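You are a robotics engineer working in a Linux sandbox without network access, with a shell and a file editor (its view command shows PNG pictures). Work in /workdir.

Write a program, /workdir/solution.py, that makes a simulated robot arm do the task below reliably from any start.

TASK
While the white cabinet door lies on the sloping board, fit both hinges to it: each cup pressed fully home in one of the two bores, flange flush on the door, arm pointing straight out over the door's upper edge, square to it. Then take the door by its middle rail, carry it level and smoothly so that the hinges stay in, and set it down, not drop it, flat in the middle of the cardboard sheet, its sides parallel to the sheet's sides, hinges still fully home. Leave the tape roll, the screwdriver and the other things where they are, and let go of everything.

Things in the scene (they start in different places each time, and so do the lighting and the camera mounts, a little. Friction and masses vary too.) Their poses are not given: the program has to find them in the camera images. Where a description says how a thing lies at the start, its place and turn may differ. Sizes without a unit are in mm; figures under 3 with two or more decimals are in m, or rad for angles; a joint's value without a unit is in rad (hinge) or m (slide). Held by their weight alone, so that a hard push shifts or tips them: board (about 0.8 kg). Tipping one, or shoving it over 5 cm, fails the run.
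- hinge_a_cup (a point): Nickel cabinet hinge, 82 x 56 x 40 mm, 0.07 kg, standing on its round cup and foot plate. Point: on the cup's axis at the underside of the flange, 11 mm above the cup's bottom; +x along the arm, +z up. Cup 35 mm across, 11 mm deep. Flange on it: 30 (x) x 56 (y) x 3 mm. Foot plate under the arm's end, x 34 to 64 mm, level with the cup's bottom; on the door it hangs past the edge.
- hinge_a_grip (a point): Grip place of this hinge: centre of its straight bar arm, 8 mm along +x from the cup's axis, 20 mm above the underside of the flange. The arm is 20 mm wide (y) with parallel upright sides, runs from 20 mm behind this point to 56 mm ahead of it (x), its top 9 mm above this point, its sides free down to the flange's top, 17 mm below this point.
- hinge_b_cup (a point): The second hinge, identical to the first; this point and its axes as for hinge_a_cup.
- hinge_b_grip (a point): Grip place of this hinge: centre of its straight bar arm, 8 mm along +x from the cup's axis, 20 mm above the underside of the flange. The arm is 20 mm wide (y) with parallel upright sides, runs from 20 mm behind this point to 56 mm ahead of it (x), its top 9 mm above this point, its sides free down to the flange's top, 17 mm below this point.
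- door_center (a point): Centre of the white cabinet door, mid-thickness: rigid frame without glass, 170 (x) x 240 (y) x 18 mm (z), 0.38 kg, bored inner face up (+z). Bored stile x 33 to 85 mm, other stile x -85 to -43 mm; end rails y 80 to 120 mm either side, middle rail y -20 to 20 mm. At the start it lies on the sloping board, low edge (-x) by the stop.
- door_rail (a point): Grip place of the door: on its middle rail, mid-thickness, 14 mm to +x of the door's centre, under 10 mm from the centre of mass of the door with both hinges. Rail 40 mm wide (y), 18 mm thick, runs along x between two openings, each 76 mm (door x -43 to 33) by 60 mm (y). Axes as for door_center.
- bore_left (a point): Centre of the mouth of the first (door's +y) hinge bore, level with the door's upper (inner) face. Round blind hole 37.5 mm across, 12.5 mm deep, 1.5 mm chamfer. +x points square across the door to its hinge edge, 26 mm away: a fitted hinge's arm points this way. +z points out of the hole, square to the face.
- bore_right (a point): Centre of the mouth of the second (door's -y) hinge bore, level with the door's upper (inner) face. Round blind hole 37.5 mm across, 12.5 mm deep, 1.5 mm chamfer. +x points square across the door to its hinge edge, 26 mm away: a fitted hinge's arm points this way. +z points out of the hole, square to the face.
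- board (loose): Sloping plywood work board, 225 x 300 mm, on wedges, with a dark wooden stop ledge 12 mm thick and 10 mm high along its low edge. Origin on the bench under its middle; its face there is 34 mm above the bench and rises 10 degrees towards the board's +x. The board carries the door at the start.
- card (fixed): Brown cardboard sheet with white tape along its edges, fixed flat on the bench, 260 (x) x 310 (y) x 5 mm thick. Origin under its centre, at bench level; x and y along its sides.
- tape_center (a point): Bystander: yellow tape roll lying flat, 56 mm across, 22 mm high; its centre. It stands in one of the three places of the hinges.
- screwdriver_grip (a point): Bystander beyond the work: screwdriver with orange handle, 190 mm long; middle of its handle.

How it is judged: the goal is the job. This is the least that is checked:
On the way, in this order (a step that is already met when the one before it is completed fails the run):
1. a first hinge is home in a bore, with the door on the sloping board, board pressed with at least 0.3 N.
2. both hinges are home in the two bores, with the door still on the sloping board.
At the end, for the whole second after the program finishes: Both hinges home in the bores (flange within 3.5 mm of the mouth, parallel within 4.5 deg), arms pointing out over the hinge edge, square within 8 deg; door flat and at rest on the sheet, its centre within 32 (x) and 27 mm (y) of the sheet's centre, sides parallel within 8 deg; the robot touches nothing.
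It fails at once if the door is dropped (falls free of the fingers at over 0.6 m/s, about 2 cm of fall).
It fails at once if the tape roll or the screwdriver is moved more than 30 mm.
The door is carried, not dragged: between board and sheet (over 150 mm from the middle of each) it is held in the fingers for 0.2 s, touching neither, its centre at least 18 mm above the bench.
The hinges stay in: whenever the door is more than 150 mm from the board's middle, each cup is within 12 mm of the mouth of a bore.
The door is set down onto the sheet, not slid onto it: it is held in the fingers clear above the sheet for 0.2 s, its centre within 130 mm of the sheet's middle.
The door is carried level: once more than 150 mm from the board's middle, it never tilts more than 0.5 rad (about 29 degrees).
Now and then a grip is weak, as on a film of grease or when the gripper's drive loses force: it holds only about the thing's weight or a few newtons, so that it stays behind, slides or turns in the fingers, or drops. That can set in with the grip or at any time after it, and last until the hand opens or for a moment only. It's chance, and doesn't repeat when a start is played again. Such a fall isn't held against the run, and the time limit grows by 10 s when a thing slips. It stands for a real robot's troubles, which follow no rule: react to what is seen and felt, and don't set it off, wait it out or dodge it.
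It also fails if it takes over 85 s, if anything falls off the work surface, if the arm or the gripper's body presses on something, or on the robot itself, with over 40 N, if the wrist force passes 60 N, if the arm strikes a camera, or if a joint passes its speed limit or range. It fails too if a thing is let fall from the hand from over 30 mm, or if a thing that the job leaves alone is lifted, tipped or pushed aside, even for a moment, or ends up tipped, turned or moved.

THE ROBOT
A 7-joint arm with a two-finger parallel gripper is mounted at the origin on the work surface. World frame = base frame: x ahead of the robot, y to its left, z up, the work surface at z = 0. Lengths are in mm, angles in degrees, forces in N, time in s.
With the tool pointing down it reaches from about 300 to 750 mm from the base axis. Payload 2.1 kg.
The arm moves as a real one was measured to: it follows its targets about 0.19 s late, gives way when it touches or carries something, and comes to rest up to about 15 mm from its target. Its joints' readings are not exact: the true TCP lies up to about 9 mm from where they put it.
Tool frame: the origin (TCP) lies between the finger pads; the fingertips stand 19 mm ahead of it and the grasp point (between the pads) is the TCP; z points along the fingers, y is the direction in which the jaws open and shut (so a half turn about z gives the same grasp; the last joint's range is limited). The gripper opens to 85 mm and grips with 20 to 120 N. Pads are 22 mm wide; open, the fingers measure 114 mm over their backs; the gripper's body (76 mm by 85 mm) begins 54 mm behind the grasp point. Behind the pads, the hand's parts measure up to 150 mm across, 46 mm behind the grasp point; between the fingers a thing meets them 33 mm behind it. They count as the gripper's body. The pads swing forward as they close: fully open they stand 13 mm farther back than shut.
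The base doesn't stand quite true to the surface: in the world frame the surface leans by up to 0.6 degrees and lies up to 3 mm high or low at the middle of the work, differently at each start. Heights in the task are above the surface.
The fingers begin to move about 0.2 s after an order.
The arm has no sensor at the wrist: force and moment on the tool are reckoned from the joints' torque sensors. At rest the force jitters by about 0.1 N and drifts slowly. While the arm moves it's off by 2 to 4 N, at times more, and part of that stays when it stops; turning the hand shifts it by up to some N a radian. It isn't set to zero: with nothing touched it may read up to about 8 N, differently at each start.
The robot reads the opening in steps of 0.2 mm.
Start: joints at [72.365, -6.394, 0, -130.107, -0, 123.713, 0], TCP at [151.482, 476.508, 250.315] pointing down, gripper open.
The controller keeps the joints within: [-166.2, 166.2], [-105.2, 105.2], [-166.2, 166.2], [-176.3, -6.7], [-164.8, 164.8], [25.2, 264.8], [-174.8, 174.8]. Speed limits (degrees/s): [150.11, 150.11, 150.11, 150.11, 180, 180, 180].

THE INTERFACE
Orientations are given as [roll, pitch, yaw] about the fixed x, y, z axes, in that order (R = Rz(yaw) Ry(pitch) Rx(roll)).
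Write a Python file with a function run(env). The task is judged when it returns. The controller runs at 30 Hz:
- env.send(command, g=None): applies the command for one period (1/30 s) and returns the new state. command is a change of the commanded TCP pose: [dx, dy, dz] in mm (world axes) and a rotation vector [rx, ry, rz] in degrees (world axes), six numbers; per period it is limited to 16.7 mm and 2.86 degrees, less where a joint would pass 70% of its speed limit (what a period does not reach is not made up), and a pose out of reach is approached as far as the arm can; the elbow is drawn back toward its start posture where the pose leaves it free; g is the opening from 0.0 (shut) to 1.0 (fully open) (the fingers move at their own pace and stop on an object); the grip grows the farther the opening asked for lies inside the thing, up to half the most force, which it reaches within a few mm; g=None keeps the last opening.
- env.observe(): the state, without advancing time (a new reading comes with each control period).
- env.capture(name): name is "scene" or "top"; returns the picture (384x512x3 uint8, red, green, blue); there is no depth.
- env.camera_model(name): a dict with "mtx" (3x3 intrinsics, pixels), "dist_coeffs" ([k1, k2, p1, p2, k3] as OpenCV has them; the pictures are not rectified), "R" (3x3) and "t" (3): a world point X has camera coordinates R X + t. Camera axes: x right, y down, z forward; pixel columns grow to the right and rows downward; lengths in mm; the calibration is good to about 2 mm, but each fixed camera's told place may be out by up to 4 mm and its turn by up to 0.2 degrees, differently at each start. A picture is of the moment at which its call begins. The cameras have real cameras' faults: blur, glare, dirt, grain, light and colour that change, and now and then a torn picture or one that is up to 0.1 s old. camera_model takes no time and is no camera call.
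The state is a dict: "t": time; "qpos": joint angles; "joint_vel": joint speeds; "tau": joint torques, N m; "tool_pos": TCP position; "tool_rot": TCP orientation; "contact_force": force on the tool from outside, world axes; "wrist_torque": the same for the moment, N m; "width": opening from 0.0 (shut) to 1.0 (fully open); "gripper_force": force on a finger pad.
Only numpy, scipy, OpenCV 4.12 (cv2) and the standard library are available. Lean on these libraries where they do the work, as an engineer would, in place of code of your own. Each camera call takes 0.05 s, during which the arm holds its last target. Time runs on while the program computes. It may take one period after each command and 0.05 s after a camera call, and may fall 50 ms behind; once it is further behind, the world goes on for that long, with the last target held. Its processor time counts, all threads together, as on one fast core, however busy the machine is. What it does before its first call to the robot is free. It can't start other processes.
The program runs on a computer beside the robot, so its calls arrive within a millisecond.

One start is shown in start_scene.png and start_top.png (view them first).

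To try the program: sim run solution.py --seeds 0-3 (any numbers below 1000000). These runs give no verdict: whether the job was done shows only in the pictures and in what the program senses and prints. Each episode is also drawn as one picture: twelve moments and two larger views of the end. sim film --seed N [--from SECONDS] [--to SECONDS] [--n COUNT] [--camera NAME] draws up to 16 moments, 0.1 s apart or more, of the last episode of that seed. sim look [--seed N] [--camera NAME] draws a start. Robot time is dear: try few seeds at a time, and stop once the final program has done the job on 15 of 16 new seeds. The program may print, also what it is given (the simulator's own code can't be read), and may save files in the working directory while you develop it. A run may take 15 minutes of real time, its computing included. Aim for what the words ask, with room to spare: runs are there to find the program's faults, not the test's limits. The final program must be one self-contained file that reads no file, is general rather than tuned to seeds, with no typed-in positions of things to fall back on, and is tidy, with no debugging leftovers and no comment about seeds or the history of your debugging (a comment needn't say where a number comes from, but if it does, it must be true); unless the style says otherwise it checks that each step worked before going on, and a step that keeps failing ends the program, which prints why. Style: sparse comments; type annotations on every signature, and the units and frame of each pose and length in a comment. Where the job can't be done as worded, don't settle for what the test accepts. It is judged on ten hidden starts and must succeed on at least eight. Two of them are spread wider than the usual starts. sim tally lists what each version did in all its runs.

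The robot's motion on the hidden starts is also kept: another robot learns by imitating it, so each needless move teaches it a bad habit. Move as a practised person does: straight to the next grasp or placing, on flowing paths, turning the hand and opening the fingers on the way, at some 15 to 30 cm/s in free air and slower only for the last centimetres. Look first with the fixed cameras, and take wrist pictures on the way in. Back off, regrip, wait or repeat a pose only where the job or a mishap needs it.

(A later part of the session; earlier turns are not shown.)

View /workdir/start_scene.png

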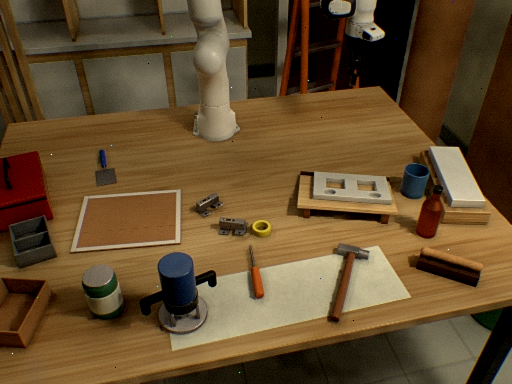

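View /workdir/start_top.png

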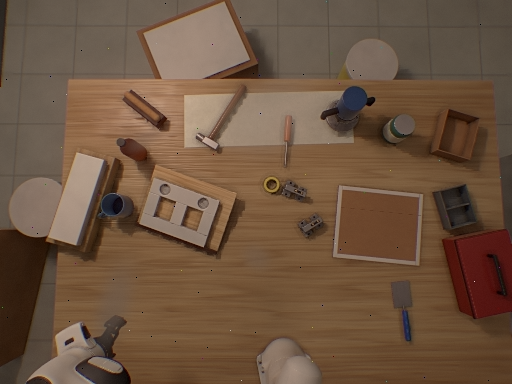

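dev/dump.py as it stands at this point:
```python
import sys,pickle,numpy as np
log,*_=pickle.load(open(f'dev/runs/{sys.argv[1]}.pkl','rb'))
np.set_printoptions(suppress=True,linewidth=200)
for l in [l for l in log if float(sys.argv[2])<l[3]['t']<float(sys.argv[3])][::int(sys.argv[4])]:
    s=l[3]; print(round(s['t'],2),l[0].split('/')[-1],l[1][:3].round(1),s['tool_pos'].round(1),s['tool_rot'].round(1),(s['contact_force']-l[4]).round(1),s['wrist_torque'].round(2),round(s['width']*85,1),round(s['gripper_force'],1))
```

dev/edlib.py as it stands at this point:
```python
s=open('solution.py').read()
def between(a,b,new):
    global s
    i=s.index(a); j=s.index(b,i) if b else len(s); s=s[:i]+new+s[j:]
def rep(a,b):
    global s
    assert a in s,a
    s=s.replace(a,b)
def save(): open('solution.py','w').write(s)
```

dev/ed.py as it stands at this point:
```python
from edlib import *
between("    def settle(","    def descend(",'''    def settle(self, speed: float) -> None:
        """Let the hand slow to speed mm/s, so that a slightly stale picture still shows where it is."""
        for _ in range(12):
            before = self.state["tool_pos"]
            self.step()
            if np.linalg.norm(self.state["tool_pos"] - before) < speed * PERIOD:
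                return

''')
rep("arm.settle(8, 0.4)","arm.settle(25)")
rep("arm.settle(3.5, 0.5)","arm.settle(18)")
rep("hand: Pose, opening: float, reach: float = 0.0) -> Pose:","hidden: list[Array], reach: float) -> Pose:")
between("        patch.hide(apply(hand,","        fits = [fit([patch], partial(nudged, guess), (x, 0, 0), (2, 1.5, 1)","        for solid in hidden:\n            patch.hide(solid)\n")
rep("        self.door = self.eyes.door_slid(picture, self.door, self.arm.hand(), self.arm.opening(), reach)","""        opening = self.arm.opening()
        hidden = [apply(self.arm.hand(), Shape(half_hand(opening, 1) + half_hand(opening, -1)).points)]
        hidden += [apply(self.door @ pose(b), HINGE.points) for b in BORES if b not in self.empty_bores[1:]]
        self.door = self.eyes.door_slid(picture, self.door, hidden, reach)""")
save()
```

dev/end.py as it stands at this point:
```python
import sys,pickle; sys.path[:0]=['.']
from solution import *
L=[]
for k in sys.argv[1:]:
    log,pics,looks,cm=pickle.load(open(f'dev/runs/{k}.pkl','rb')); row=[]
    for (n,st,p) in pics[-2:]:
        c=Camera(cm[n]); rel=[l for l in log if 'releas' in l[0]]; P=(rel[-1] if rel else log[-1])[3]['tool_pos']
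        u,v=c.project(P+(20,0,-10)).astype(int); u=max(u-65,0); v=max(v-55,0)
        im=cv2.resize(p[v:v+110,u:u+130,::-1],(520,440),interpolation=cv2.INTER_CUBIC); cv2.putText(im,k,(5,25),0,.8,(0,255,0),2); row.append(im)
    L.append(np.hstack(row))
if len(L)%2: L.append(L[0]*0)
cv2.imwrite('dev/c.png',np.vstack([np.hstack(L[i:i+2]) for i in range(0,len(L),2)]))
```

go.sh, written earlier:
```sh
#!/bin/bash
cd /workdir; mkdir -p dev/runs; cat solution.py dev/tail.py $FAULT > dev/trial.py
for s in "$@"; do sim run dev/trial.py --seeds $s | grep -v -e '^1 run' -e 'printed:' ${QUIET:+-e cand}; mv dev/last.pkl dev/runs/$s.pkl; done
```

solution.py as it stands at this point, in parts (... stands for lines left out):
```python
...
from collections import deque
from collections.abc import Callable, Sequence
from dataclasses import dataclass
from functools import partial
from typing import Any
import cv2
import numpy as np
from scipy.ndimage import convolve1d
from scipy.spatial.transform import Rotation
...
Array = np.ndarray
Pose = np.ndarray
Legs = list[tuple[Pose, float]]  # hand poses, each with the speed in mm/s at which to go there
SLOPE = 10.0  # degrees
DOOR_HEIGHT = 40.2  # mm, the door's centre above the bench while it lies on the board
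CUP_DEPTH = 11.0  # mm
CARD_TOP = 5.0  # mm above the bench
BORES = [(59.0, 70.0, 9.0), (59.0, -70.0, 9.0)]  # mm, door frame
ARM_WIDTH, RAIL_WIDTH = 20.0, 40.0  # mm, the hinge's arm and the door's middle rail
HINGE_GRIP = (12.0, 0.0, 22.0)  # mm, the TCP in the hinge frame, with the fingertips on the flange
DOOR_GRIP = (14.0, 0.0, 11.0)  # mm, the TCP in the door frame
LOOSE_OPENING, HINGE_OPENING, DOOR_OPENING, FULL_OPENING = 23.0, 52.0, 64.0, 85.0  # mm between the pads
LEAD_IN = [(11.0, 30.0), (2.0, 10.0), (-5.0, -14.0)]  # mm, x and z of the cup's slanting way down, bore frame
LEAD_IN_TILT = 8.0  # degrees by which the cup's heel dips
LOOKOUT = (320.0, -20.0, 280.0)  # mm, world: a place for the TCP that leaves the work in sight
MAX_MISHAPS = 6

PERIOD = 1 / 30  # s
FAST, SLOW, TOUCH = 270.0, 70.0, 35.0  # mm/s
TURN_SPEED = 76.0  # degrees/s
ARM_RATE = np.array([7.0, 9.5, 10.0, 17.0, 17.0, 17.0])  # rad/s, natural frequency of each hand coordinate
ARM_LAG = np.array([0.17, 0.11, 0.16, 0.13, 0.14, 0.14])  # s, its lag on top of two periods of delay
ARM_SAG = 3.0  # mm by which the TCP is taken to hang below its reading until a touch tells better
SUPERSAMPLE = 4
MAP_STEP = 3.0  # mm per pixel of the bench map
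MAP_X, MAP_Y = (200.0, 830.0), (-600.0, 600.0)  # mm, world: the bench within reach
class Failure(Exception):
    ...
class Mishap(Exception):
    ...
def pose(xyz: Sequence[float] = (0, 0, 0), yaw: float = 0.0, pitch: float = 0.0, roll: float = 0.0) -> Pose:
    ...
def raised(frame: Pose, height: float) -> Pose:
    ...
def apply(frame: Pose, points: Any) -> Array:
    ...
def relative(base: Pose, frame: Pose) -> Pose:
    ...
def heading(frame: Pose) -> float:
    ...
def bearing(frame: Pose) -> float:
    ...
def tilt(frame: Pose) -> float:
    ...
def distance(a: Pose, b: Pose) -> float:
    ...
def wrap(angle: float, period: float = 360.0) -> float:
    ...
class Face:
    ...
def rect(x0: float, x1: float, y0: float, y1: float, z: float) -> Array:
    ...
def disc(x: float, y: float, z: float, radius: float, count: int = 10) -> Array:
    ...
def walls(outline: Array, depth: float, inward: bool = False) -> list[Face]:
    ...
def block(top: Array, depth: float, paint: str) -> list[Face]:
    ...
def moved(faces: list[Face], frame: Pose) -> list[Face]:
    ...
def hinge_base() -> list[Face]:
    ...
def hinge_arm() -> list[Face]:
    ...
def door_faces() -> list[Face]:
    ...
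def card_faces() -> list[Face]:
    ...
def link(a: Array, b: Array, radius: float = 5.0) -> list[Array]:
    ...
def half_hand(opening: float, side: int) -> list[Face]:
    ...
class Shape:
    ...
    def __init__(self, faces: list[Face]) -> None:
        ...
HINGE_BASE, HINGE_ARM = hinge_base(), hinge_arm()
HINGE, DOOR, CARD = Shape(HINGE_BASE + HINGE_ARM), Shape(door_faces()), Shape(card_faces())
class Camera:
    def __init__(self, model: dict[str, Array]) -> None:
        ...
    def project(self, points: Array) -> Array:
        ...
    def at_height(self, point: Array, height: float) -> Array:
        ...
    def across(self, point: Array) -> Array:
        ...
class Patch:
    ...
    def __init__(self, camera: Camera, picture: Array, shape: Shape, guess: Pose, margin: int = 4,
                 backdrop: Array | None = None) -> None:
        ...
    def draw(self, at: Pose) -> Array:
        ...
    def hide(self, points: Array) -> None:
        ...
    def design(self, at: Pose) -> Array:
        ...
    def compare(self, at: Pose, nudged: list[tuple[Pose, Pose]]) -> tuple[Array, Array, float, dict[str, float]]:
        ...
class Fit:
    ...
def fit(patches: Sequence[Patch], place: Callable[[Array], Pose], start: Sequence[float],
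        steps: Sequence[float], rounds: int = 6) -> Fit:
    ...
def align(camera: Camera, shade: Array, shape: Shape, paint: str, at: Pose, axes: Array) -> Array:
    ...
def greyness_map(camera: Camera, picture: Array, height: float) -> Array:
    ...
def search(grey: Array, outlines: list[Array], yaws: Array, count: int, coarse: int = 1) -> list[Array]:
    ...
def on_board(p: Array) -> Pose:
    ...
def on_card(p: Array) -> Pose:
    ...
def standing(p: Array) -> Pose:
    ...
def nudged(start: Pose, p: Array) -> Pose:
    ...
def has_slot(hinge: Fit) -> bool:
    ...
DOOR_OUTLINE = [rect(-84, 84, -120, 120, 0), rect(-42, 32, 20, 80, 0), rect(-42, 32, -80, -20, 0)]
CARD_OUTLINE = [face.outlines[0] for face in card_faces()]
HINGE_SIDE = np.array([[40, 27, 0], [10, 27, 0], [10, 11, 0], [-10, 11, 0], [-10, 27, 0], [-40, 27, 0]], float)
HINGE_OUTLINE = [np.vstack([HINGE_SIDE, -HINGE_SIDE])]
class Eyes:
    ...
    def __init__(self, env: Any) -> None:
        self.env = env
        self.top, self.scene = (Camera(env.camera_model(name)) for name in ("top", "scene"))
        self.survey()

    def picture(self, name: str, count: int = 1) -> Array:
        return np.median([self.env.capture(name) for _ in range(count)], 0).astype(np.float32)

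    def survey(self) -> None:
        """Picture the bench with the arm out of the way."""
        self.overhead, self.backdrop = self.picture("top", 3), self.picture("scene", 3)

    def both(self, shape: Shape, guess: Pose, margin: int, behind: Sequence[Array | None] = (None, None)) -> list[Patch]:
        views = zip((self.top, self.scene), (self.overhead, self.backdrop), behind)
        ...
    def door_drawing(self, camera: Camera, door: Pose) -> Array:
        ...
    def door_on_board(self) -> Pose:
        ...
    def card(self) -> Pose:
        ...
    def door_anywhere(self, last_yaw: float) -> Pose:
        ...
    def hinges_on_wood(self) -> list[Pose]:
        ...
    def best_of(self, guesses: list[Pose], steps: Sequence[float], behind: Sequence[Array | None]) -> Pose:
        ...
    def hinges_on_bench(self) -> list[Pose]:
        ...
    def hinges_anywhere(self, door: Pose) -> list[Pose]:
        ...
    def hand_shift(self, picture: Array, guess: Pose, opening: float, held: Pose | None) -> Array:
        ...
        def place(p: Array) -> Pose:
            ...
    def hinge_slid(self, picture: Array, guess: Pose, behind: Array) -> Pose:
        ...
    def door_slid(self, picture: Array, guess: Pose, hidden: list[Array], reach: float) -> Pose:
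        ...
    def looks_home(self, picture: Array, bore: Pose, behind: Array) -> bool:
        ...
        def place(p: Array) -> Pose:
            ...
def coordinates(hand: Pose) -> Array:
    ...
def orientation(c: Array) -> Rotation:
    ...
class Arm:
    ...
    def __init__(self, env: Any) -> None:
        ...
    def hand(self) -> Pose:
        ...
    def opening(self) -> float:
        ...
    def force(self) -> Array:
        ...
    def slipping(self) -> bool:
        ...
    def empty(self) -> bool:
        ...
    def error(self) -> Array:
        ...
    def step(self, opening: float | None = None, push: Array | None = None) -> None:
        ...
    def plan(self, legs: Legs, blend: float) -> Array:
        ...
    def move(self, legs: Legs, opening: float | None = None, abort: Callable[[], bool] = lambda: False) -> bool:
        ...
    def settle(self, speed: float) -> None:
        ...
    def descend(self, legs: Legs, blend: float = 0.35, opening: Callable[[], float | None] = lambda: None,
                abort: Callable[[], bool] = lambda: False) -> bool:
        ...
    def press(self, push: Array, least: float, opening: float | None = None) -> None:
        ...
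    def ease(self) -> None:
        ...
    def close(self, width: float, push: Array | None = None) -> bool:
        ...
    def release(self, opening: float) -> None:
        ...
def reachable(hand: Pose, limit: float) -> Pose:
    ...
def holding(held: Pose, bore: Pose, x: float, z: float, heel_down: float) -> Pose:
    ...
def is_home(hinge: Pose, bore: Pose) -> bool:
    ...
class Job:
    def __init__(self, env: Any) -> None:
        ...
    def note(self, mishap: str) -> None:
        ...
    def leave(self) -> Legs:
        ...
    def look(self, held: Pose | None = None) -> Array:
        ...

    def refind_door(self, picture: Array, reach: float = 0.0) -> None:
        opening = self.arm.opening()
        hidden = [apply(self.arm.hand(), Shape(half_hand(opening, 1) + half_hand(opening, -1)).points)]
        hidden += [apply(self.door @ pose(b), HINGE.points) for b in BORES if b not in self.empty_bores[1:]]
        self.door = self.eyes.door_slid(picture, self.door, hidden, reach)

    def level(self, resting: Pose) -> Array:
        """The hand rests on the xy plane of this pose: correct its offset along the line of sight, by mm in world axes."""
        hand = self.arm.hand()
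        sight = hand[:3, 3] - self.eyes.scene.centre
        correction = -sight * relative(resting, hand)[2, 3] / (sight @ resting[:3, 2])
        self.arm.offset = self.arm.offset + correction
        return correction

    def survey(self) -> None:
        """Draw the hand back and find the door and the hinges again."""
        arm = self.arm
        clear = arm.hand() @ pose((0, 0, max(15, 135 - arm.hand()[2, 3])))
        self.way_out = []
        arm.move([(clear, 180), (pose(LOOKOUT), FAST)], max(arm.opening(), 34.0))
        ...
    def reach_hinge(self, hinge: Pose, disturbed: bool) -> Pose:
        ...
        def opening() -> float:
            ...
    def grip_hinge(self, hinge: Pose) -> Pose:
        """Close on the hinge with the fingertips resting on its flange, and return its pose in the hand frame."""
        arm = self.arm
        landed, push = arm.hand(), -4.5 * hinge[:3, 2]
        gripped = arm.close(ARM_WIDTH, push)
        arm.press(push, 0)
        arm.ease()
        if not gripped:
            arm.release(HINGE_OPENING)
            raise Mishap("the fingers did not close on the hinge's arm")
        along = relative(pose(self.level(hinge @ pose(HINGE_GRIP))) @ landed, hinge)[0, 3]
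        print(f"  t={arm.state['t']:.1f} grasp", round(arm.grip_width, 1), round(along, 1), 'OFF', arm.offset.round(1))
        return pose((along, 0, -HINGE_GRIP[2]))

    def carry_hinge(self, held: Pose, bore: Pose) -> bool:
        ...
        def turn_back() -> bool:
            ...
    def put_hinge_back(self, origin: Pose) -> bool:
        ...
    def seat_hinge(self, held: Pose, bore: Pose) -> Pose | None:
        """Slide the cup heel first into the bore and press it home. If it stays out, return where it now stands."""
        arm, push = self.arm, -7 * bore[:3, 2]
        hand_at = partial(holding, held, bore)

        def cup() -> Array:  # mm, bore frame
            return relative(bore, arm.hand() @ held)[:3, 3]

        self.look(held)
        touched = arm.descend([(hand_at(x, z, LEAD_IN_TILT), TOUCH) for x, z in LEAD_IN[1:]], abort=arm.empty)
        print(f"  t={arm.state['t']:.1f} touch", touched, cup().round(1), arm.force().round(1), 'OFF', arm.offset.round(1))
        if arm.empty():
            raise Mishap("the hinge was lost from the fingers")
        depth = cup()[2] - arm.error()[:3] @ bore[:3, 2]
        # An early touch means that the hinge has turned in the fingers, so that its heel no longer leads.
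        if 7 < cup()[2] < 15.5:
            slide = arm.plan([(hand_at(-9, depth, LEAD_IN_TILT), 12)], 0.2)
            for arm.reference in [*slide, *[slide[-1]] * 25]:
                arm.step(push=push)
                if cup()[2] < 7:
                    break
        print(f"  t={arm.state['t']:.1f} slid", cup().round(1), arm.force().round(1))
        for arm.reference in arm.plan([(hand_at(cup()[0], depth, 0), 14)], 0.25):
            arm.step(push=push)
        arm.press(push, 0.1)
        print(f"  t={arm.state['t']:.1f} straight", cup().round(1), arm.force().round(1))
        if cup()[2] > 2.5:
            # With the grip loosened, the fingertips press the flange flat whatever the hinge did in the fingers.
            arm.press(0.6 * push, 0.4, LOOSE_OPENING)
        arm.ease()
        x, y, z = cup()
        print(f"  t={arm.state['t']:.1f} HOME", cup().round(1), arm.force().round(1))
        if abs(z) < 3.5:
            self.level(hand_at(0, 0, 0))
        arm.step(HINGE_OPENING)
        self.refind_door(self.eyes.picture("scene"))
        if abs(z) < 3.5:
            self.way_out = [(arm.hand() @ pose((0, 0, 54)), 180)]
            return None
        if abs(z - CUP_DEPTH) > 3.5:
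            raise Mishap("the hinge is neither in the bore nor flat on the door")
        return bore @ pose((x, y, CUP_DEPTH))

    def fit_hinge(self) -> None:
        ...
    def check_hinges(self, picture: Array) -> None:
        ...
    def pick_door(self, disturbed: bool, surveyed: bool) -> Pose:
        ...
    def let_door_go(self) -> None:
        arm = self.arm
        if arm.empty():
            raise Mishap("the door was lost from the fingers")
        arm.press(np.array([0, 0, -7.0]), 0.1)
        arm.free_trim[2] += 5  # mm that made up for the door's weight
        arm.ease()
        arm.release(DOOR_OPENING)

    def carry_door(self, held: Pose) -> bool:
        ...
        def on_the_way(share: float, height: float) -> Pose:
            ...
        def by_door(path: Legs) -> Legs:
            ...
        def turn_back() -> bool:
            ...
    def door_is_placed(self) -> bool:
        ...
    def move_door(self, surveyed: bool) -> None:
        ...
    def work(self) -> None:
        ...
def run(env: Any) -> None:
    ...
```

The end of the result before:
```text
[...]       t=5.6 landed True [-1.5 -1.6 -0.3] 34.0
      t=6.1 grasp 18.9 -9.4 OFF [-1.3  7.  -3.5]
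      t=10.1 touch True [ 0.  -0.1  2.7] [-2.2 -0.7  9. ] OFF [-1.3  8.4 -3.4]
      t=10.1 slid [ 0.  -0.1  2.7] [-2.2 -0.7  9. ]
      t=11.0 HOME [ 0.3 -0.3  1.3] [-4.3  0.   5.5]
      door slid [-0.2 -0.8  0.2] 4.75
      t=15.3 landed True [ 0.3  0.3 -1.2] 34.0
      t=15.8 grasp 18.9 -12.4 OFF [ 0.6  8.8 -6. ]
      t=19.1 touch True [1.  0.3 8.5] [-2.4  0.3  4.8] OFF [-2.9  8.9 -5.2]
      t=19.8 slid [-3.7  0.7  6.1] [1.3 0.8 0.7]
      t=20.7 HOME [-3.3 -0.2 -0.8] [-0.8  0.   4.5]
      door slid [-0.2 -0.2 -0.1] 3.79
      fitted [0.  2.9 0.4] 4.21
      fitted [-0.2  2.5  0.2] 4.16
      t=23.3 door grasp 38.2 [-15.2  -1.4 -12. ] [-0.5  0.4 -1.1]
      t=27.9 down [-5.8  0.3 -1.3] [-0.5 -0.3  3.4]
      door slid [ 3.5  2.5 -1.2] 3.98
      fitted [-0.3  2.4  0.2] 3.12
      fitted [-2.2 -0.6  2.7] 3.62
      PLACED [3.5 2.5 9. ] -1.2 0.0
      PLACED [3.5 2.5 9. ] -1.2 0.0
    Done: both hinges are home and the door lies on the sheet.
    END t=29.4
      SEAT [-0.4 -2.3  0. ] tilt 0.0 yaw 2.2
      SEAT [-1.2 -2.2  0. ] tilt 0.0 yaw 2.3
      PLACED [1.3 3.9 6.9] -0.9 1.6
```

```bash
cd /workdir; cat > dev/weak.py <<'E'
import sys,pickle,numpy as np,glob
for k in sys.argv[1:]:
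    log,*_=pickle.load(open(f'dev/runs/{k}.pkl','rb'))
    held=False; ev=[]; prev=None
    for l in log:
        s=l[3]; w=s['width']*85; f=s['gripper_force']
        if 'close' in l[0]: t0=s['t']; w0=w; held=True; prev=None; continue
        if held and (w>w0+2.5 or w<w0-3): held=False; ev+=[f'  lost t={s["t"]:.1f}'] if w<w0 else []
        if held:
            cur=(f<35,abs(w-w0)>.35)
            if cur!=prev and (any(cur) or prev is not None): ev.append(f'  t={s["t"]:.2f} (+{s["t"]-t0:.2f}) {l[0]} w={w:.1f}/{w0:.1f} f={f:.0f}'); prev=cur
    if ev: print(k); print('\n'.join(ev))
E
python dev/weak.py $(seq 1 19); python dev/dump.py 18 17.3 19.6 2
```

```text
2
  t=27.20 (+1.33) place_/move w=38.0/38.4 f=65
3
  t=6.12 (+0.10) seat_h/move w=19.5/18.9 f=32
  t=10.74 (+4.72) seat_h w=18.7/18.9 f=65
  t=17.36 (+0.87) seat_h/move w=19.7/18.9 f=12
  t=17.49 (+1.00) seat_h/move w=18.5/18.9 f=66
5
  t=26.23 (+0.17) place_/move w=39.2/38.4 f=31
  t=26.73 (+0.67) place_/move w=38.0/38.4 f=67
8
  t=12.08 (+5.57) fit_hi/reach_/move w=20.3/18.9 f=0
  t=23.90 (+6.83) move_d/pick_d/descen w=20.3/18.9 f=0
10
  t=25.96 (+2.13) move_d/carry_/descen w=37.8/38.4 f=68
12
  t=8.81 (+2.37) fit_hi/carry_/settle w=19.5/18.9 f=30
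  t=8.99 (+2.55) fit_hi/seat_h/descen w=18.5/18.9 f=66
  t=23.73 (+7.07) move_d/pick_d/descen w=20.3/18.9 f=0
13
  t=11.53 (+5.47) fit_hi/reach_/move w=20.3/18.9 f=0
  t=23.41 (+6.80) move_d/pick_d/descen w=20.3/18.9 f=2
14
  t=12.50 (+5.60) fit_hi/reach_/move w=20.3/18.9 f=0
  t=23.98 (+6.33) move_d/pick_d/descen w=20.3/18.9 f=0
15
  t=11.84 (+5.43) fit_hi/reach_/move w=20.3/18.9 f=0
  t=23.86 (+6.23) move_d/pick_d/descen w=20.3/18.9 f=0
16
  t=11.11 (+5.03) fit_hi/reach_/move w=20.3/18.9 f=0
  t=20.12 (+4.60) move_d/pick_d/descen w=20.3/18.9 f=0
17
  t=10.83 (+4.80) fit_hi/reach_/move w=20.3/18.9 f=0
  t=21.08 (+5.37) move_d/pick_d/descen w=20.3/18.9 f=0
18
  t=17.53 (+0.20) fit_hi/carry_/move w=19.7/18.9 f=14
  t=18.43 (+0.20) fit_hi/carry_/move w=19.7/18.9 f=14
  t=31.85 (+4.57) move_d/carry_/descen w=39.0/38.4 f=31
  t=31.88 (+4.60) move_d/carry_/descen w=37.8/38.4 f=65
19
  t=11.18 (+5.13) fit_hi/reach_/move w=20.3/18.9 f=0
  t=20.89 (+5.10) move_d/pick_d/descen w=20.3/18.9 f=0
17.33 close [ 478.  -115.4   27.3] [ 481.  -115.9   36.6] [179.3  -0.   86.3] [0.3 0.8 6.8] [-0.21  0.3   0.37] 18.9 60.0
17.4 move [ 481.  -115.9   36.6] [ 481.  -115.9   36.6] [179.3  -0.   86.3] [0.2 0.6 5.8] [-0.32  0.27  0.4 ] 18.9 59.9
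17.47 move [ 481.  -115.9   37. ] [ 481.  -115.9   36.6] [179.3  -0.   86.3] [0.6 0.5 3.7] [-0.26  0.12  0.4 ] 18.9 61.1
17.53 move [ 481.  -115.9   38.8] [ 481.  -115.8   36.6] [179.3  -0.   86.3] [-0.2  0.8 -1.2] [-0.24  0.28  0.31] 19.7 14.1
17.6 releas [ 481.  -115.9   36.6] [ 480.9 -115.6   36.5] [179.3  -0.1  86.4] [0.3 0.6 0.1] [-0.29  0.16  0.33] 19.9 3.0
17.67 releas [ 481.  -115.9   36.6] [ 481.  -115.3   36.5] [179.3  -0.1  86.4] [-0.   0.1  0.9] [-0.3   0.3   0.39] 19.9 2.5
17.73 releas [ 481.  -115.9   36.6] [ 481.  -115.1   36.5] [179.3  -0.1  86.4] [-0.5  0.1  1.7] [-0.27  0.46  0.41] 19.9 2.7
17.8 close [ 481.  -115.9   36.6] [ 480.6 -114.9   36.2] [179.3  -0.1  86.4] [ 0.2  0.1 -1.6] [-0.29  0.3   0.44] 27.3 0.0
17.87 close [ 481.  -115.9   36.6] [ 480.2 -114.7   36. ] [179.4  -0.2  86.4] [ 1.6 -0.1  1. ] [-0.33  0.14  0.53] 27.9 1.6
17.93 close [ 481.  -115.9   36.6] [ 480.2 -114.7   36. ] [179.4  -0.2  86.4] [ 1.3 -0.   0.7] [-0.29  0.18  0.51] 27.9 1.2
18.0 close [ 481.  -115.9   36.6] [ 480.3 -114.8   36.1] [179.4  -0.2  86.4] [0.7 0.1 1.1] [-0.23  0.37  0.52] 26.4 1.1
18.07 close [ 481.  -115.9   36.6] [ 480.3 -115.    36.2] [179.3  -0.2  86.3] [-1.   0.5  5.4] [-0.07  0.76  0.52] 23.3 3.7
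18.13 close [ 481.  -115.9   36.6] [ 480.6 -115.1   36.4] [179.3  -0.2  86.3] [ 1.5 -0.5  1.3] [-0.21  0.08  0.58] 20.3 2.0
18.2 close [ 481.  -115.9   36.6] [ 480.8 -115.2   36.6] [179.3  -0.2  86.3] [0.3 0.1 3.7] [-0.07  0.25  0.53] 18.9 60.0
18.27 press [ 481.  -115.9   36.6] [ 480.7 -115.2   36.6] [179.3  -0.2  86.3] [ 0.3 -0.2  3.5] [-0.17  0.4   0.57] 18.9 60.1
18.33 move [ 480.7 -115.2   36.7] [ 480.7 -115.2   36.6] [179.3  -0.2  86.3] [ 0.3 -0.   2.2] [-0.16  0.33  0.56] 18.9 60.1
18.4 move [ 480.7 -115.2   37.7] [ 480.8 -115.2   36.6] [179.3  -0.2  86.3] [ 0.8 -0.7 -2.2] [-0.3   0.17  0.55] 19.1 46.1
18.47 releas [ 480.7 -115.2   36.6] [ 480.7 -115.2   36.6] [179.3  -0.2  86.2] [ 0.6 -0.3 -1.8] [-0.26  0.23  0.57] 19.7 9.9
18.53 releas [ 480.7 -115.2   36.6] [ 480.7 -115.3   36.6] [179.3  -0.2  86.2] [ 0.4 -0.4 -1.6] [-0.27  0.25  0.59] 19.7 8.2
18.6 releas [ 480.7 -115.2   36.6] [ 480.7 -115.3   36.6] [179.3  -0.3  86.2] [ 0.3 -0.2 -0.8] [-0.24  0.29  0.58] 19.9 8.0
18.67 releas [ 480.7 -115.2   36.6] [ 480.7 -115.3   36.5] [179.3  -0.3  86.2] [ 0.1 -0.4 -1.5] [-0.27  0.3   0.62] 23.3 0.0
18.73 close [ 480.7 -115.2   36.6] [ 480.5 -115.3   36.3] [179.3  -0.3  86.2] [ 0.1 -0.3 -1.6] [-0.28  0.26  0.58] 27.9 0.0
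18.8 close [ 480.7 -115.2   36.6] [ 480.4 -115.4   36.1] [179.3  -0.3  86.1] [ 0.1 -0.2 -1.5] [-0.25  0.21  0.55] 28.1 0.1
18.87 close [ 480.7 -115.2   36.6] [ 480.3 -115.4   36. ] [179.3  -0.3  86.1] [ 0.2 -0.3  0.7] [-0.32  0.22  0.56] 28.1 1.3
18.93 close [ 480.7 -115.2   36.6] [ 480.4 -115.4   36.1] [179.3  -0.3  86.1] [-0.9  0.6  4.4] [-0.16  0.62  0.52] 24.8 2.9
19.0 close [ 480.7 -115.2   36.6] [ 480.8 -115.5   36.4] [179.3  -0.3  86.2] [1.2 0.6 0.9] [-0.31  0.1   0.44] 21.8 1.8
19.07 close [ 480.7 -115.2   36.6] [ 481.1 -115.4   36.6] [179.2  -0.3  86.2] [ 0.8  0.9 -0.6] [-0.29  0.09  0.43] 19.3 36.2
19.13 close [ 480.7 -115.2   36.6] [ 481.2 -115.4   36.6] [179.2  -0.3  86.3] [0.3 0.8 4.9] [-0.29  0.4   0.37] 18.9 60.0
19.2 move [ 481.1 -115.4   36.6] [ 481.1 -115.4   36.6] [179.2  -0.3  86.3] [0.3 0.6 4.2] [-0.35  0.35  0.35] 18.9 59.9
19.27 move [ 481.1 -115.4   37.1] [ 481.2 -115.4   36.6] [179.2  -0.2  86.3] [0.2 0.4 2.4] [-0.32  0.33  0.37] 18.9 59.7
19.33 move [ 481.1 -115.4   38.9] [ 481.2 -115.4   36.6] [179.2  -0.2  86.3] [0.2 0.3 1.4] [-0.29  0.36  0.4 ] 18.9 59.7
19.4 move [ 481.1 -115.4   43. ] [ 481.2 -115.4   36.7] [179.2  -0.2  86.3] [-0.   0.2  0.7] [-0.28  0.4   0.41] 18.9 59.6
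19.47 move [ 481.1 -115.4   50.1] [ 481.2 -115.4   36.7] [179.2  -0.2  86.3] [ 0.3 -0.1 -1.5] [-0.29  0.27  0.46] 18.9 59.3
19.53 move [ 481.1 -115.4   59.8] [ 481.3 -115.3   36.9] [179.2  -0.2  86.3] [ 0.2  0.2 -4.3] [-0.24  0.21  0.46] 18.9 59.2
```

```bash
cd /workdir; cat > dev/ed.py <<'E'
from edlib import *
rep("MAX_MISHAPS = 6","MAX_MISHAPS = 8")
rep("DOOR_GRIP = (14.0, 0.0, 11.0)","DOOR_GRIP = (15.0, 0.0, 10.5)")
between("    def level(self","    def survey(",'''    def depth_error(self, resting: Pose) -> Array:
        """For a hand that rests on the xy plane of this pose: the shift along the scene camera's line of sight,
        in mm along world axes, that puts it there. It is the part of the hand's offset that pictures miss."""
        hand = self.arm.hand()
        sight = hand[:3, 3] - self.eyes.scene.centre
        return -sight * relative(resting, hand)[2, 3] / (sight @ resting[:3, 2])

''')
rep("        along = relative(pose(self.level(hinge @ pose(HINGE_GRIP))) @ landed, hinge)[0, 3]\n","""        shift = self.depth_error(hinge @ pose(HINGE_GRIP))
        arm.offset = arm.offset + shift
        along = relative(pose(shift) @ landed, hinge)[0, 3]
""")
rep("if cup()[2] > 2.5:","if cup()[2] > 4:")
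rep("""        if abs(z) < 3.5:
            self.level(hand_at(0, 0, 0))
""","")
rep("        if abs(z) < 3.5:\n","        if abs(z) < 5:\n            self.door = pose(-self.depth_error(hand_at(0, 0, 0))) @ self.door\n")
rep("if abs(z - CUP_DEPTH) > 3.5:","if abs(z - CUP_DEPTH) > 4:")
rep("        arm.press(np.array([0, 0, -7.0]), 0.1)\n","""        # A door that has turned in the fingers lands on one edge, and a firmer push lays it flat.
        force, time = (18.0, 0.8) if arm.slipping() else (7.0, 0.1)
        arm.press(np.array([0, 0, -force]), time)
""")
save()
E
python dev/ed.py
mk(){ cat > dev/f_$1.py <<E

def _fault(s,names,g):
    t=s.e.observe()['t']
    if '$2' in names and not hasattr(s,'t0'): s.t0=t
    if hasattr(s,'t0') and not hasattr(s,'done') and t>s.t0+$3:
        if t<s.t0+$3+$4: return $5/85 if g is None else g
        s.done=1; print('   FAULT ended',round(t,1)); return 0.0 if g is None else g
    return g
E
}
mk hturn carry_hinge 0.55 0.25 19.9; mk hdrop carry_hinge 0.55 0.3 26; mk hlate carry_hinge 1.7 0.3 19.9; mk hdrop2 carry_hinge 1.1 0.3 26; mk ddrop carry_door 0.7 0.3 46; mk dmid carry_door 2.2 0.3 46; mk dturn carry_door 0.8 0.1 39.5; mk dlate carry_door 2.2 0.12 39.6
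G(){ grep -v -e leads -e drawn -e card -e 'hand \[' -e straight -e 'door \[' -e 'slid \[.*\] \[' ; }
FAULT=dev/f_hturn.py dev/go.sh 20 | G; FAULT=dev/f_hdrop.py dev/go.sh 21 | G; FAULT=dev/f_ddrop.py dev/go.sh 22 | G;  FAULT=dev/f_dmid.py dev/go.sh 23 | G; python dev/end.py 20 21 22 23
```

View /workdir/dev/c.png

```text
seed 20: ran (49.48 s, 4.97 s of it while the program computed)
  peaks (forces smoothed over 0.04 s; joint_speed as a share of its limit): {'wrist_N': 10.75, 'joint_speed': 0.57}
      heights [3.77]
      heights [4.02]
    hinges [([513.8, -38.6, 13.1], 83), ([601.0, -190.6, 15.6], 92)]
      t=5.8 landed True [-0.4  2.9 -1.9] 34.0
      t=6.3 grasp 18.9 -11.6 OFF [ 0.3  2.3 -1.9]
    7.2 s: the hinge slips: gripping it anew
       FAULT ended 7.2
    7.4 s: the hinge was lost from the fingers
    door again [3.76, 3.77, 2.78] [485.8 206.7  38.5] 22.3 11.7
      at bore [-25.3   1.2  -1.9] -1.46 False
      at bore [-28.5   3.2  -3.4] -1.45 False
      heights [3.73 3.71 3.23 3.16 2.98 2.96 2.97]
      heights [4.23 4.22 3.81 3.81 3.59 3.6  3.57]
      SEAT [-106.8 -341.   -33.7] tilt 11.7 yaw 70.3
      SEAT [ -97.8 -128.   -32.6] tilt 11.7 yaw 50.9
      t=14.7 landed True [-0.4  0.8 -1. ] 34.0
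      t=15.2 grasp 18.9 -11.6 OFF [ 0.5  2.  -2.1]
      t=18.7 touch True [0.3 0.1 3.9] [ 0.2 -0.2  3.3] OFF [-3.5  0.9 -1.3]
      t=19.5 HOME [ 2.6 -0.7  2.3] [-2.8 -0.8  4.2]
      door slid [ 0.3 -0.4  0.1] 4.86
      t=24.2 landed True [ 0.2  0.9 -0.8] 34.0
      t=24.7 grasp 18.9 -12.2 OFF [-1.4  4.6 -2. ]
    24.9 s: the hinge slips: gripping it anew
      t=25.6 grasp 18.9 -12.2 OFF [-1.5  4.6 -2.1]
      t=29.4 touch True [2.4 0.4 6.4] [-1.8 -0.6  3.1] OFF [-3.3  1.7 -2. ]
      t=30.6 HOME [ 4.4 -1.2  7. ] [-2.8 -2.3  4.7]
      door slid [ 0.1  1.  -0.3] 4.93
    30.7 s: the hinge is neither in the bore nor flat on the door
    door again [2.8, 2.79, 2.37] [486.1 206.9  38.5] 22.0 12.0
      at bore [-1.3  1.5 -0.6] 1.67 True
      heights [4.58 3.64 3.87]
      at bore [-0.9  1.5 -4.6] 1.71 True
      heights [4.44 3.59 3.73]
      SEAT [-1.1  1.7  0. ] tilt 0.0 yaw -1.0
      SEAT [-0.4  2.1  0. ] tilt 0.0 yaw -5.7
      t=38.2 door grasp 38.4 [-16.6  -0.2 -11.4] [-1.4 -0.3  1.4]
      t=42.8 down [ 4.  -4.1  9.7] [-0.8  2.3  3.2]
      door slid [ 4.4  0.5 -0.7] 3.51
      fitted [0.8 3.1 1.7] 3.3
      fitted [ 0.7  3.  -3.7] 2.47
      PLACED [4.4 0.5 9. ] -0.7 0.0
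      PLACED [4.4 0.5 9. ] -0.7 0.0
    Done: both hinges are home and the door lies on the sheet.
    END t=44.2
    door again [2.75, 3.12, 3.08] [ 518.7 -388.9   19.9] -5.4 1.5
      at bore [-1.  -1.2  0.7] 1.05 True
      heights [3.32 2.79 2.77]
      at bore [ 0.1 -2.5 -4.1] 0.95 True
      heights [2.77 2.55 2.58]
      SEAT [ 0.9 -0.1 -0. ] tilt 0.0 yaw 0.7
      SEAT [-1.8 -1.   0. ] tilt 0.0 yaw -4.1
      PLACED [ 9.9  1.5 14.9] 0.0 1.5
seed 21: ran (44.06 s, 3.74 s of it while the program computed)
  peaks (forces smoothed over 0.04 s; joint_speed as a share of its limit): {'wrist_N': 10.76, 'joint_speed': 0.62}
      heights [3.93]
      heights [3.99]
    hinges [([576.4, 61.1, 10.0], 7), ([610.5, -108.0, 10.1], -148)]
      t=5.9 landed True [-1.4 -0.2  2.2] 34.0
      t=6.4 grasp 18.9 -7.3 OFF [-0.9 10.8 -6.2]
    7.2 s: the hinge slips: gripping it anew
       FAULT ended 7.2
    7.5 s: the hinge was lost from the fingers
    door again [4.2, 3.61, 3.39] [402.9 214.9  40.6] -16.9 9.8
      at bore [-26.7  -2.3   2.9] -1.29 False
      at bore [-27.   -1.2  -0.8] -1.3 False
      heights [4.15 4.14 3.54 3.42 3.23 3.2  3.2 ]
      heights [3.78 3.81 3.51 3.28 3.21 3.21 3.11]
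      SEAT [ 223.6 -177.8  -91.5] tilt 9.8 yaw -130.4
      SEAT [150.6  -0.3 -77.8] tilt 9.8 yaw 30.5
      t=15.2 landed True [-0.6  0.1 -0.9] 34.0
      t=15.8 grasp 18.9 -11.1 OFF [-0.7 11.4 -6.7]
      t=19.2 touch True [-3.3 -0.4  0.8] [-3.1 -0.7  7. ] OFF [-3.7 10.9 -6. ]
      t=19.7 HOME [-0.9  0.4 -0.5] [-3.7  0.6  6.3]
      door slid [-1.3 -0.4 -0.3] 2.78
      t=24.3 landed True [ 2.9 -2.4 -1.2] 34.0
      t=24.8 grasp 18.9 -14.9 OFF [ 1.3  9.9 -7.1]
      t=28.7 touch True [ 1.3 -1.7  8.8] [-1.6 -0.7  4.1] OFF [-3.   9.4 -6. ]
      t=30.6 HOME [-5.6  0.5 -0.9] [-4.1  0.7  8.1]
      door slid [-0.3  0.2  0.1] 3.69
      fitted [-0.5  0.7 -0.9] 3.53
      fitted [ 1.   1.3 -0.6] 3.56
      t=33.2 door grasp 38.4 [-16.1  -1.1 -10.8] [-0.2  0.7 -1.4]
      t=37.7 down [-7.8  1.9  3.7] [-1.3  1.2  4.9]
      door slid [-3.1  3.2  0.2] 3.24
      fitted [-2.7  0.9 -0.3] 3.41
      fitted [-3.   0.7  0.4] 3.37
      PLACED [-3.1  3.2  9. ] 0.2 0.0
      PLACED [-3.1  3.2  9. ] 0.2 0.0
    Done: both hinges are home and the door lies on the sheet.
    END t=39.1
    door again [2.98, 3.03, 3.02] [ 414.  -358.1   16. ] 4.3 0.5
      at bore [-1.6 -1.7  1.7] 1.38 True
      heights [3.57 2.99 2.97]
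      at bore [-0.9 -1.4  1. ] 1.12 True
      heights [3.56 3.01 2.94]
      SEAT [-1.4 -2.1  0. ] tilt 0.0 yaw 0.9
      SEAT [-1.4 -1.8 -0. ] tilt 0.0 yaw 0.7
      PLACED [-0.2  2.9 11. ] 0.2 0.5
seed 22: ran (47.32 s, 3.23 s of it while the program computed)
  peaks (forces smoothed over 0.04 s; joint_speed as a share of its limit): {'wrist_N': 12.92, 'joint_speed': 0.42}
      heights [4.19]
      heights [3.96]
    hinges [([431.4, -43.5, 11.1], 39), ([601.1, -162.1, 10.1], -176)]
      t=5.8 landed True [-1.4  1.1 -1.7] 34.0
      t=6.3 grasp 18.9 -11.0 OFF [-2.   3.2 -1.7]
      t=10.3 touch True [-0.2 -2.9 10.8] [-1.  -1.3  4.7] OFF [-4.   2.6 -1.2]
      t=11.1 HOME [ 0.3 -0.4 -0.5] [-3.2  0.5  5.3]
      door slid [-1.4 -1.2  0.4] 3.64
      t=16.4 landed True [ 3.5 -1.1  0.4] 34.0
      t=16.9 grasp 18.9 -17.3 OFF [-1.2  5.3 -3.9]
      t=21.8 touch True [1.1 0.9 8.5] [-1.3  0.3  3.2] OFF [-5.9  4.4 -2.7]
      t=23.7 HOME [-3.8 -0.1 -0.9] [-5.3 -0.6  6.8]
      door slid [-0.5 -1.  -0.4] 3.51
      fitted [ 1.4 -0.  -1.9] 4.25
      fitted [ 2.   0.6 -3.2] 4.09
      t=26.4 door grasp 38.4 [-16.7  -1.8 -10.9] [-1.2 -0.5  0.5]
       FAULT ended 27.4
      t=27.8 down [ 10.5 -23.6  45.6] [0.6 0.2 0.2]
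    27.8 s: the door was lost from the fingers
    door again [2.54, 2.49, 2.49] [411.2 273.7  43.3] 7.2 8.1
      at bore [-1.3  0.4 -1.4] 1.78 True
      heights [4.45 3.67 3.84]
      at bore [-1.6  1.   2.4] 1.78 True
      heights [4.14 3.27 3.47]
      SEAT [-1.2  0.8  0. ] tilt 0.0 yaw -1.7
      SEAT [-0.7  1.7 -0. ] tilt 0.0 yaw 1.6
      t=35.5 door grasp 38.4 [-16.   -1.7 -11.7] [-2.  -1.1  0.5]
      t=40.4 down [-2.6 -5.3  4.9] [-0.1  2.5  5.7]
      door slid [ 2.5  0.5 -0. ] 4.44
      fitted [-3.2  1.1 -0.2] 3.32
      fitted [-2.9  0.6  4.1] 3.21
      PLACED [2.5 0.5 9. ] -0.0 0.0
      PLACED [2.5 0.5 9. ] -0.0 0.0
    Done: both hinges are home and the door lies on the sheet.
    END t=42.0
    door again [3.28, 3.41, 3.4] [ 499.2 -384.7   14.6] -10.5 0.9
      at bore [-1.7 -5.   1.4] 1.28 True
      heights [3.33 2.77 2.81]
      at bore [ 0.1 -5.   5.5] 1.11 True
      heights [3.21 2.73 2.77]
      SEAT [-0.7 -3.2  0. ] tilt 0.0 yaw -0.3
      SEAT [-0.1 -4.5  0. ] tilt 0.0 yaw 5.2
      PLACED [2.4 1.  9.6] -0.2 0.9
seed 23: ran (51.25 s, 2.62 s of it while the program computed)
  peaks (forces smoothed over 0.04 s; joint_speed as a share of its limit): {'wrist_N': 11.26, 'joint_speed': 0.51}
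      heights [3.97]
      heights [3.58]
    hinges [([512.6, 51.5, 11.7], -49), ([701.5, 72.8, 11.9], -178)]
      t=5.5 landed True [-1.5 -0.7  1. ] 34.0
      t=6.0 grasp 18.9 -8.3 OFF [-2.3  3.3 -5.2]
      t=9.6 touch True [ 2.4 -2.8 12.3] [-0.8 -0.7  3.1] OFF [-2.8  2.9 -5.1]
      t=10.9 HOME [-1.9 -0.3  0.9] [-1.7 -0.4  4.7]
      door slid [-1.8 -2.1 -0.3] 3.69
      t=16.3 landed True [ 0.1 -1.8 -0.5] 34.0
      t=16.8 grasp 18.9 -12.7 OFF [-2.6  4.6 -5.7]
      t=22.0 touch True [-2.9  1.   0.5] [-2.5  1.2  6.8] OFF [-4.   3.1 -5.5]
      t=22.7 HOME [-1.3 -1.1 -0.6] [-3.2  1.5  3.1]
      door slid [-0.3 -1.3 -0.4] 3.58
      fitted [1.4 2.5 1.3] 3.77
      fitted [0.6 1.5 1.1] 3.68
      t=25.3 door grasp 38.4 [-16.1  -1.5 -11.2] [ 0.1 -0.4 -0.9]
       FAULT ended 27.8
      t=28.2 down [ 114.8 -423.1   30.2] [ 1.8 -0.4  1.3]
    28.2 s: the door was lost from the fingers
    door again [2.19, 2.76, 2.68] [451.6 -39.5  13.4] -10.7 1.0
      at bore [ 9.9 11.4 -0.5] 1.96 True
      heights [4.33 4.13 4.61]
      at bore [-0.3 -0.1 -2. ] 2.02 True
      heights [4.53 3.7  3.8 ]
      SEAT [ 9.5 11.8 11. ] tilt 0.0 yaw -0.6
      SEAT [-0.3  0.   0. ] tilt 0.0 yaw -1.8
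      t=34.5 landed True [-0.5 -0.2 -4.4] 34.0
      t=35.0 grasp 18.9 -15.4 OFF [ 0.5  2.8 -2.5]
    35.2 s: the hinge slips: gripping it anew
      t=36.0 grasp 18.9 -15.4 OFF [ 0.4  2.8 -2.6]
      t=38.1 touch True [1.9 0.1 8.5] [-2.2 -0.3  5. ] OFF [-0.   2.2 -2.6]
      t=39.4 HOME [-3.5 -0.   0.3] [-3.8  2.7  5.8]
      door slid [-1.5 -0.6  0.6] 3.38
      fitted [ 1.6 -1.4 -1.1] 4.53
      fitted [ 0.6 -0.1 -1.7] 4.09
      t=42.1 door grasp 38.4 [-16.    0.3 -11.7] [-0.7  0.3  0.6]
      t=45.2 down [ 0.9 -2.   4.2] [ 0.1 -0.6  4. ]
      door slid [0.9 0.8 0.2] 3.99
      fitted [-1.7 -0.8 -0.8] 3.77
      fitted [-3.1  1.5 -1.2] 3.31
      PLACED [0.9 0.8 9. ] 0.2 0.0
      PLACED [0.9 0.8 9. ] 0.2 0.0
    Done: both hinges are home and the door lies on the sheet.
    END t=46.7
    door again [2.98, 3.03, 2.97] [ 379.7 -313.5   17.5] 1.8 0.7
      at bore [-0.2 -0.3 -1.6] 1.39 True
      heights [3.71 3.11 3.02]
      at bore [-1.4 -2.9 -1.6] 1.03 True
      heights [3.51 2.98 2.96]
      SEAT [ 0.9 -0.8 -0. ] tilt 0.0 yaw -0.8
      SEAT [-1.9 -2.4  0. ] tilt 0.0 yaw -1.3
      PLACED [ 4.7  0.3 12.5] -0.0 0.7
```

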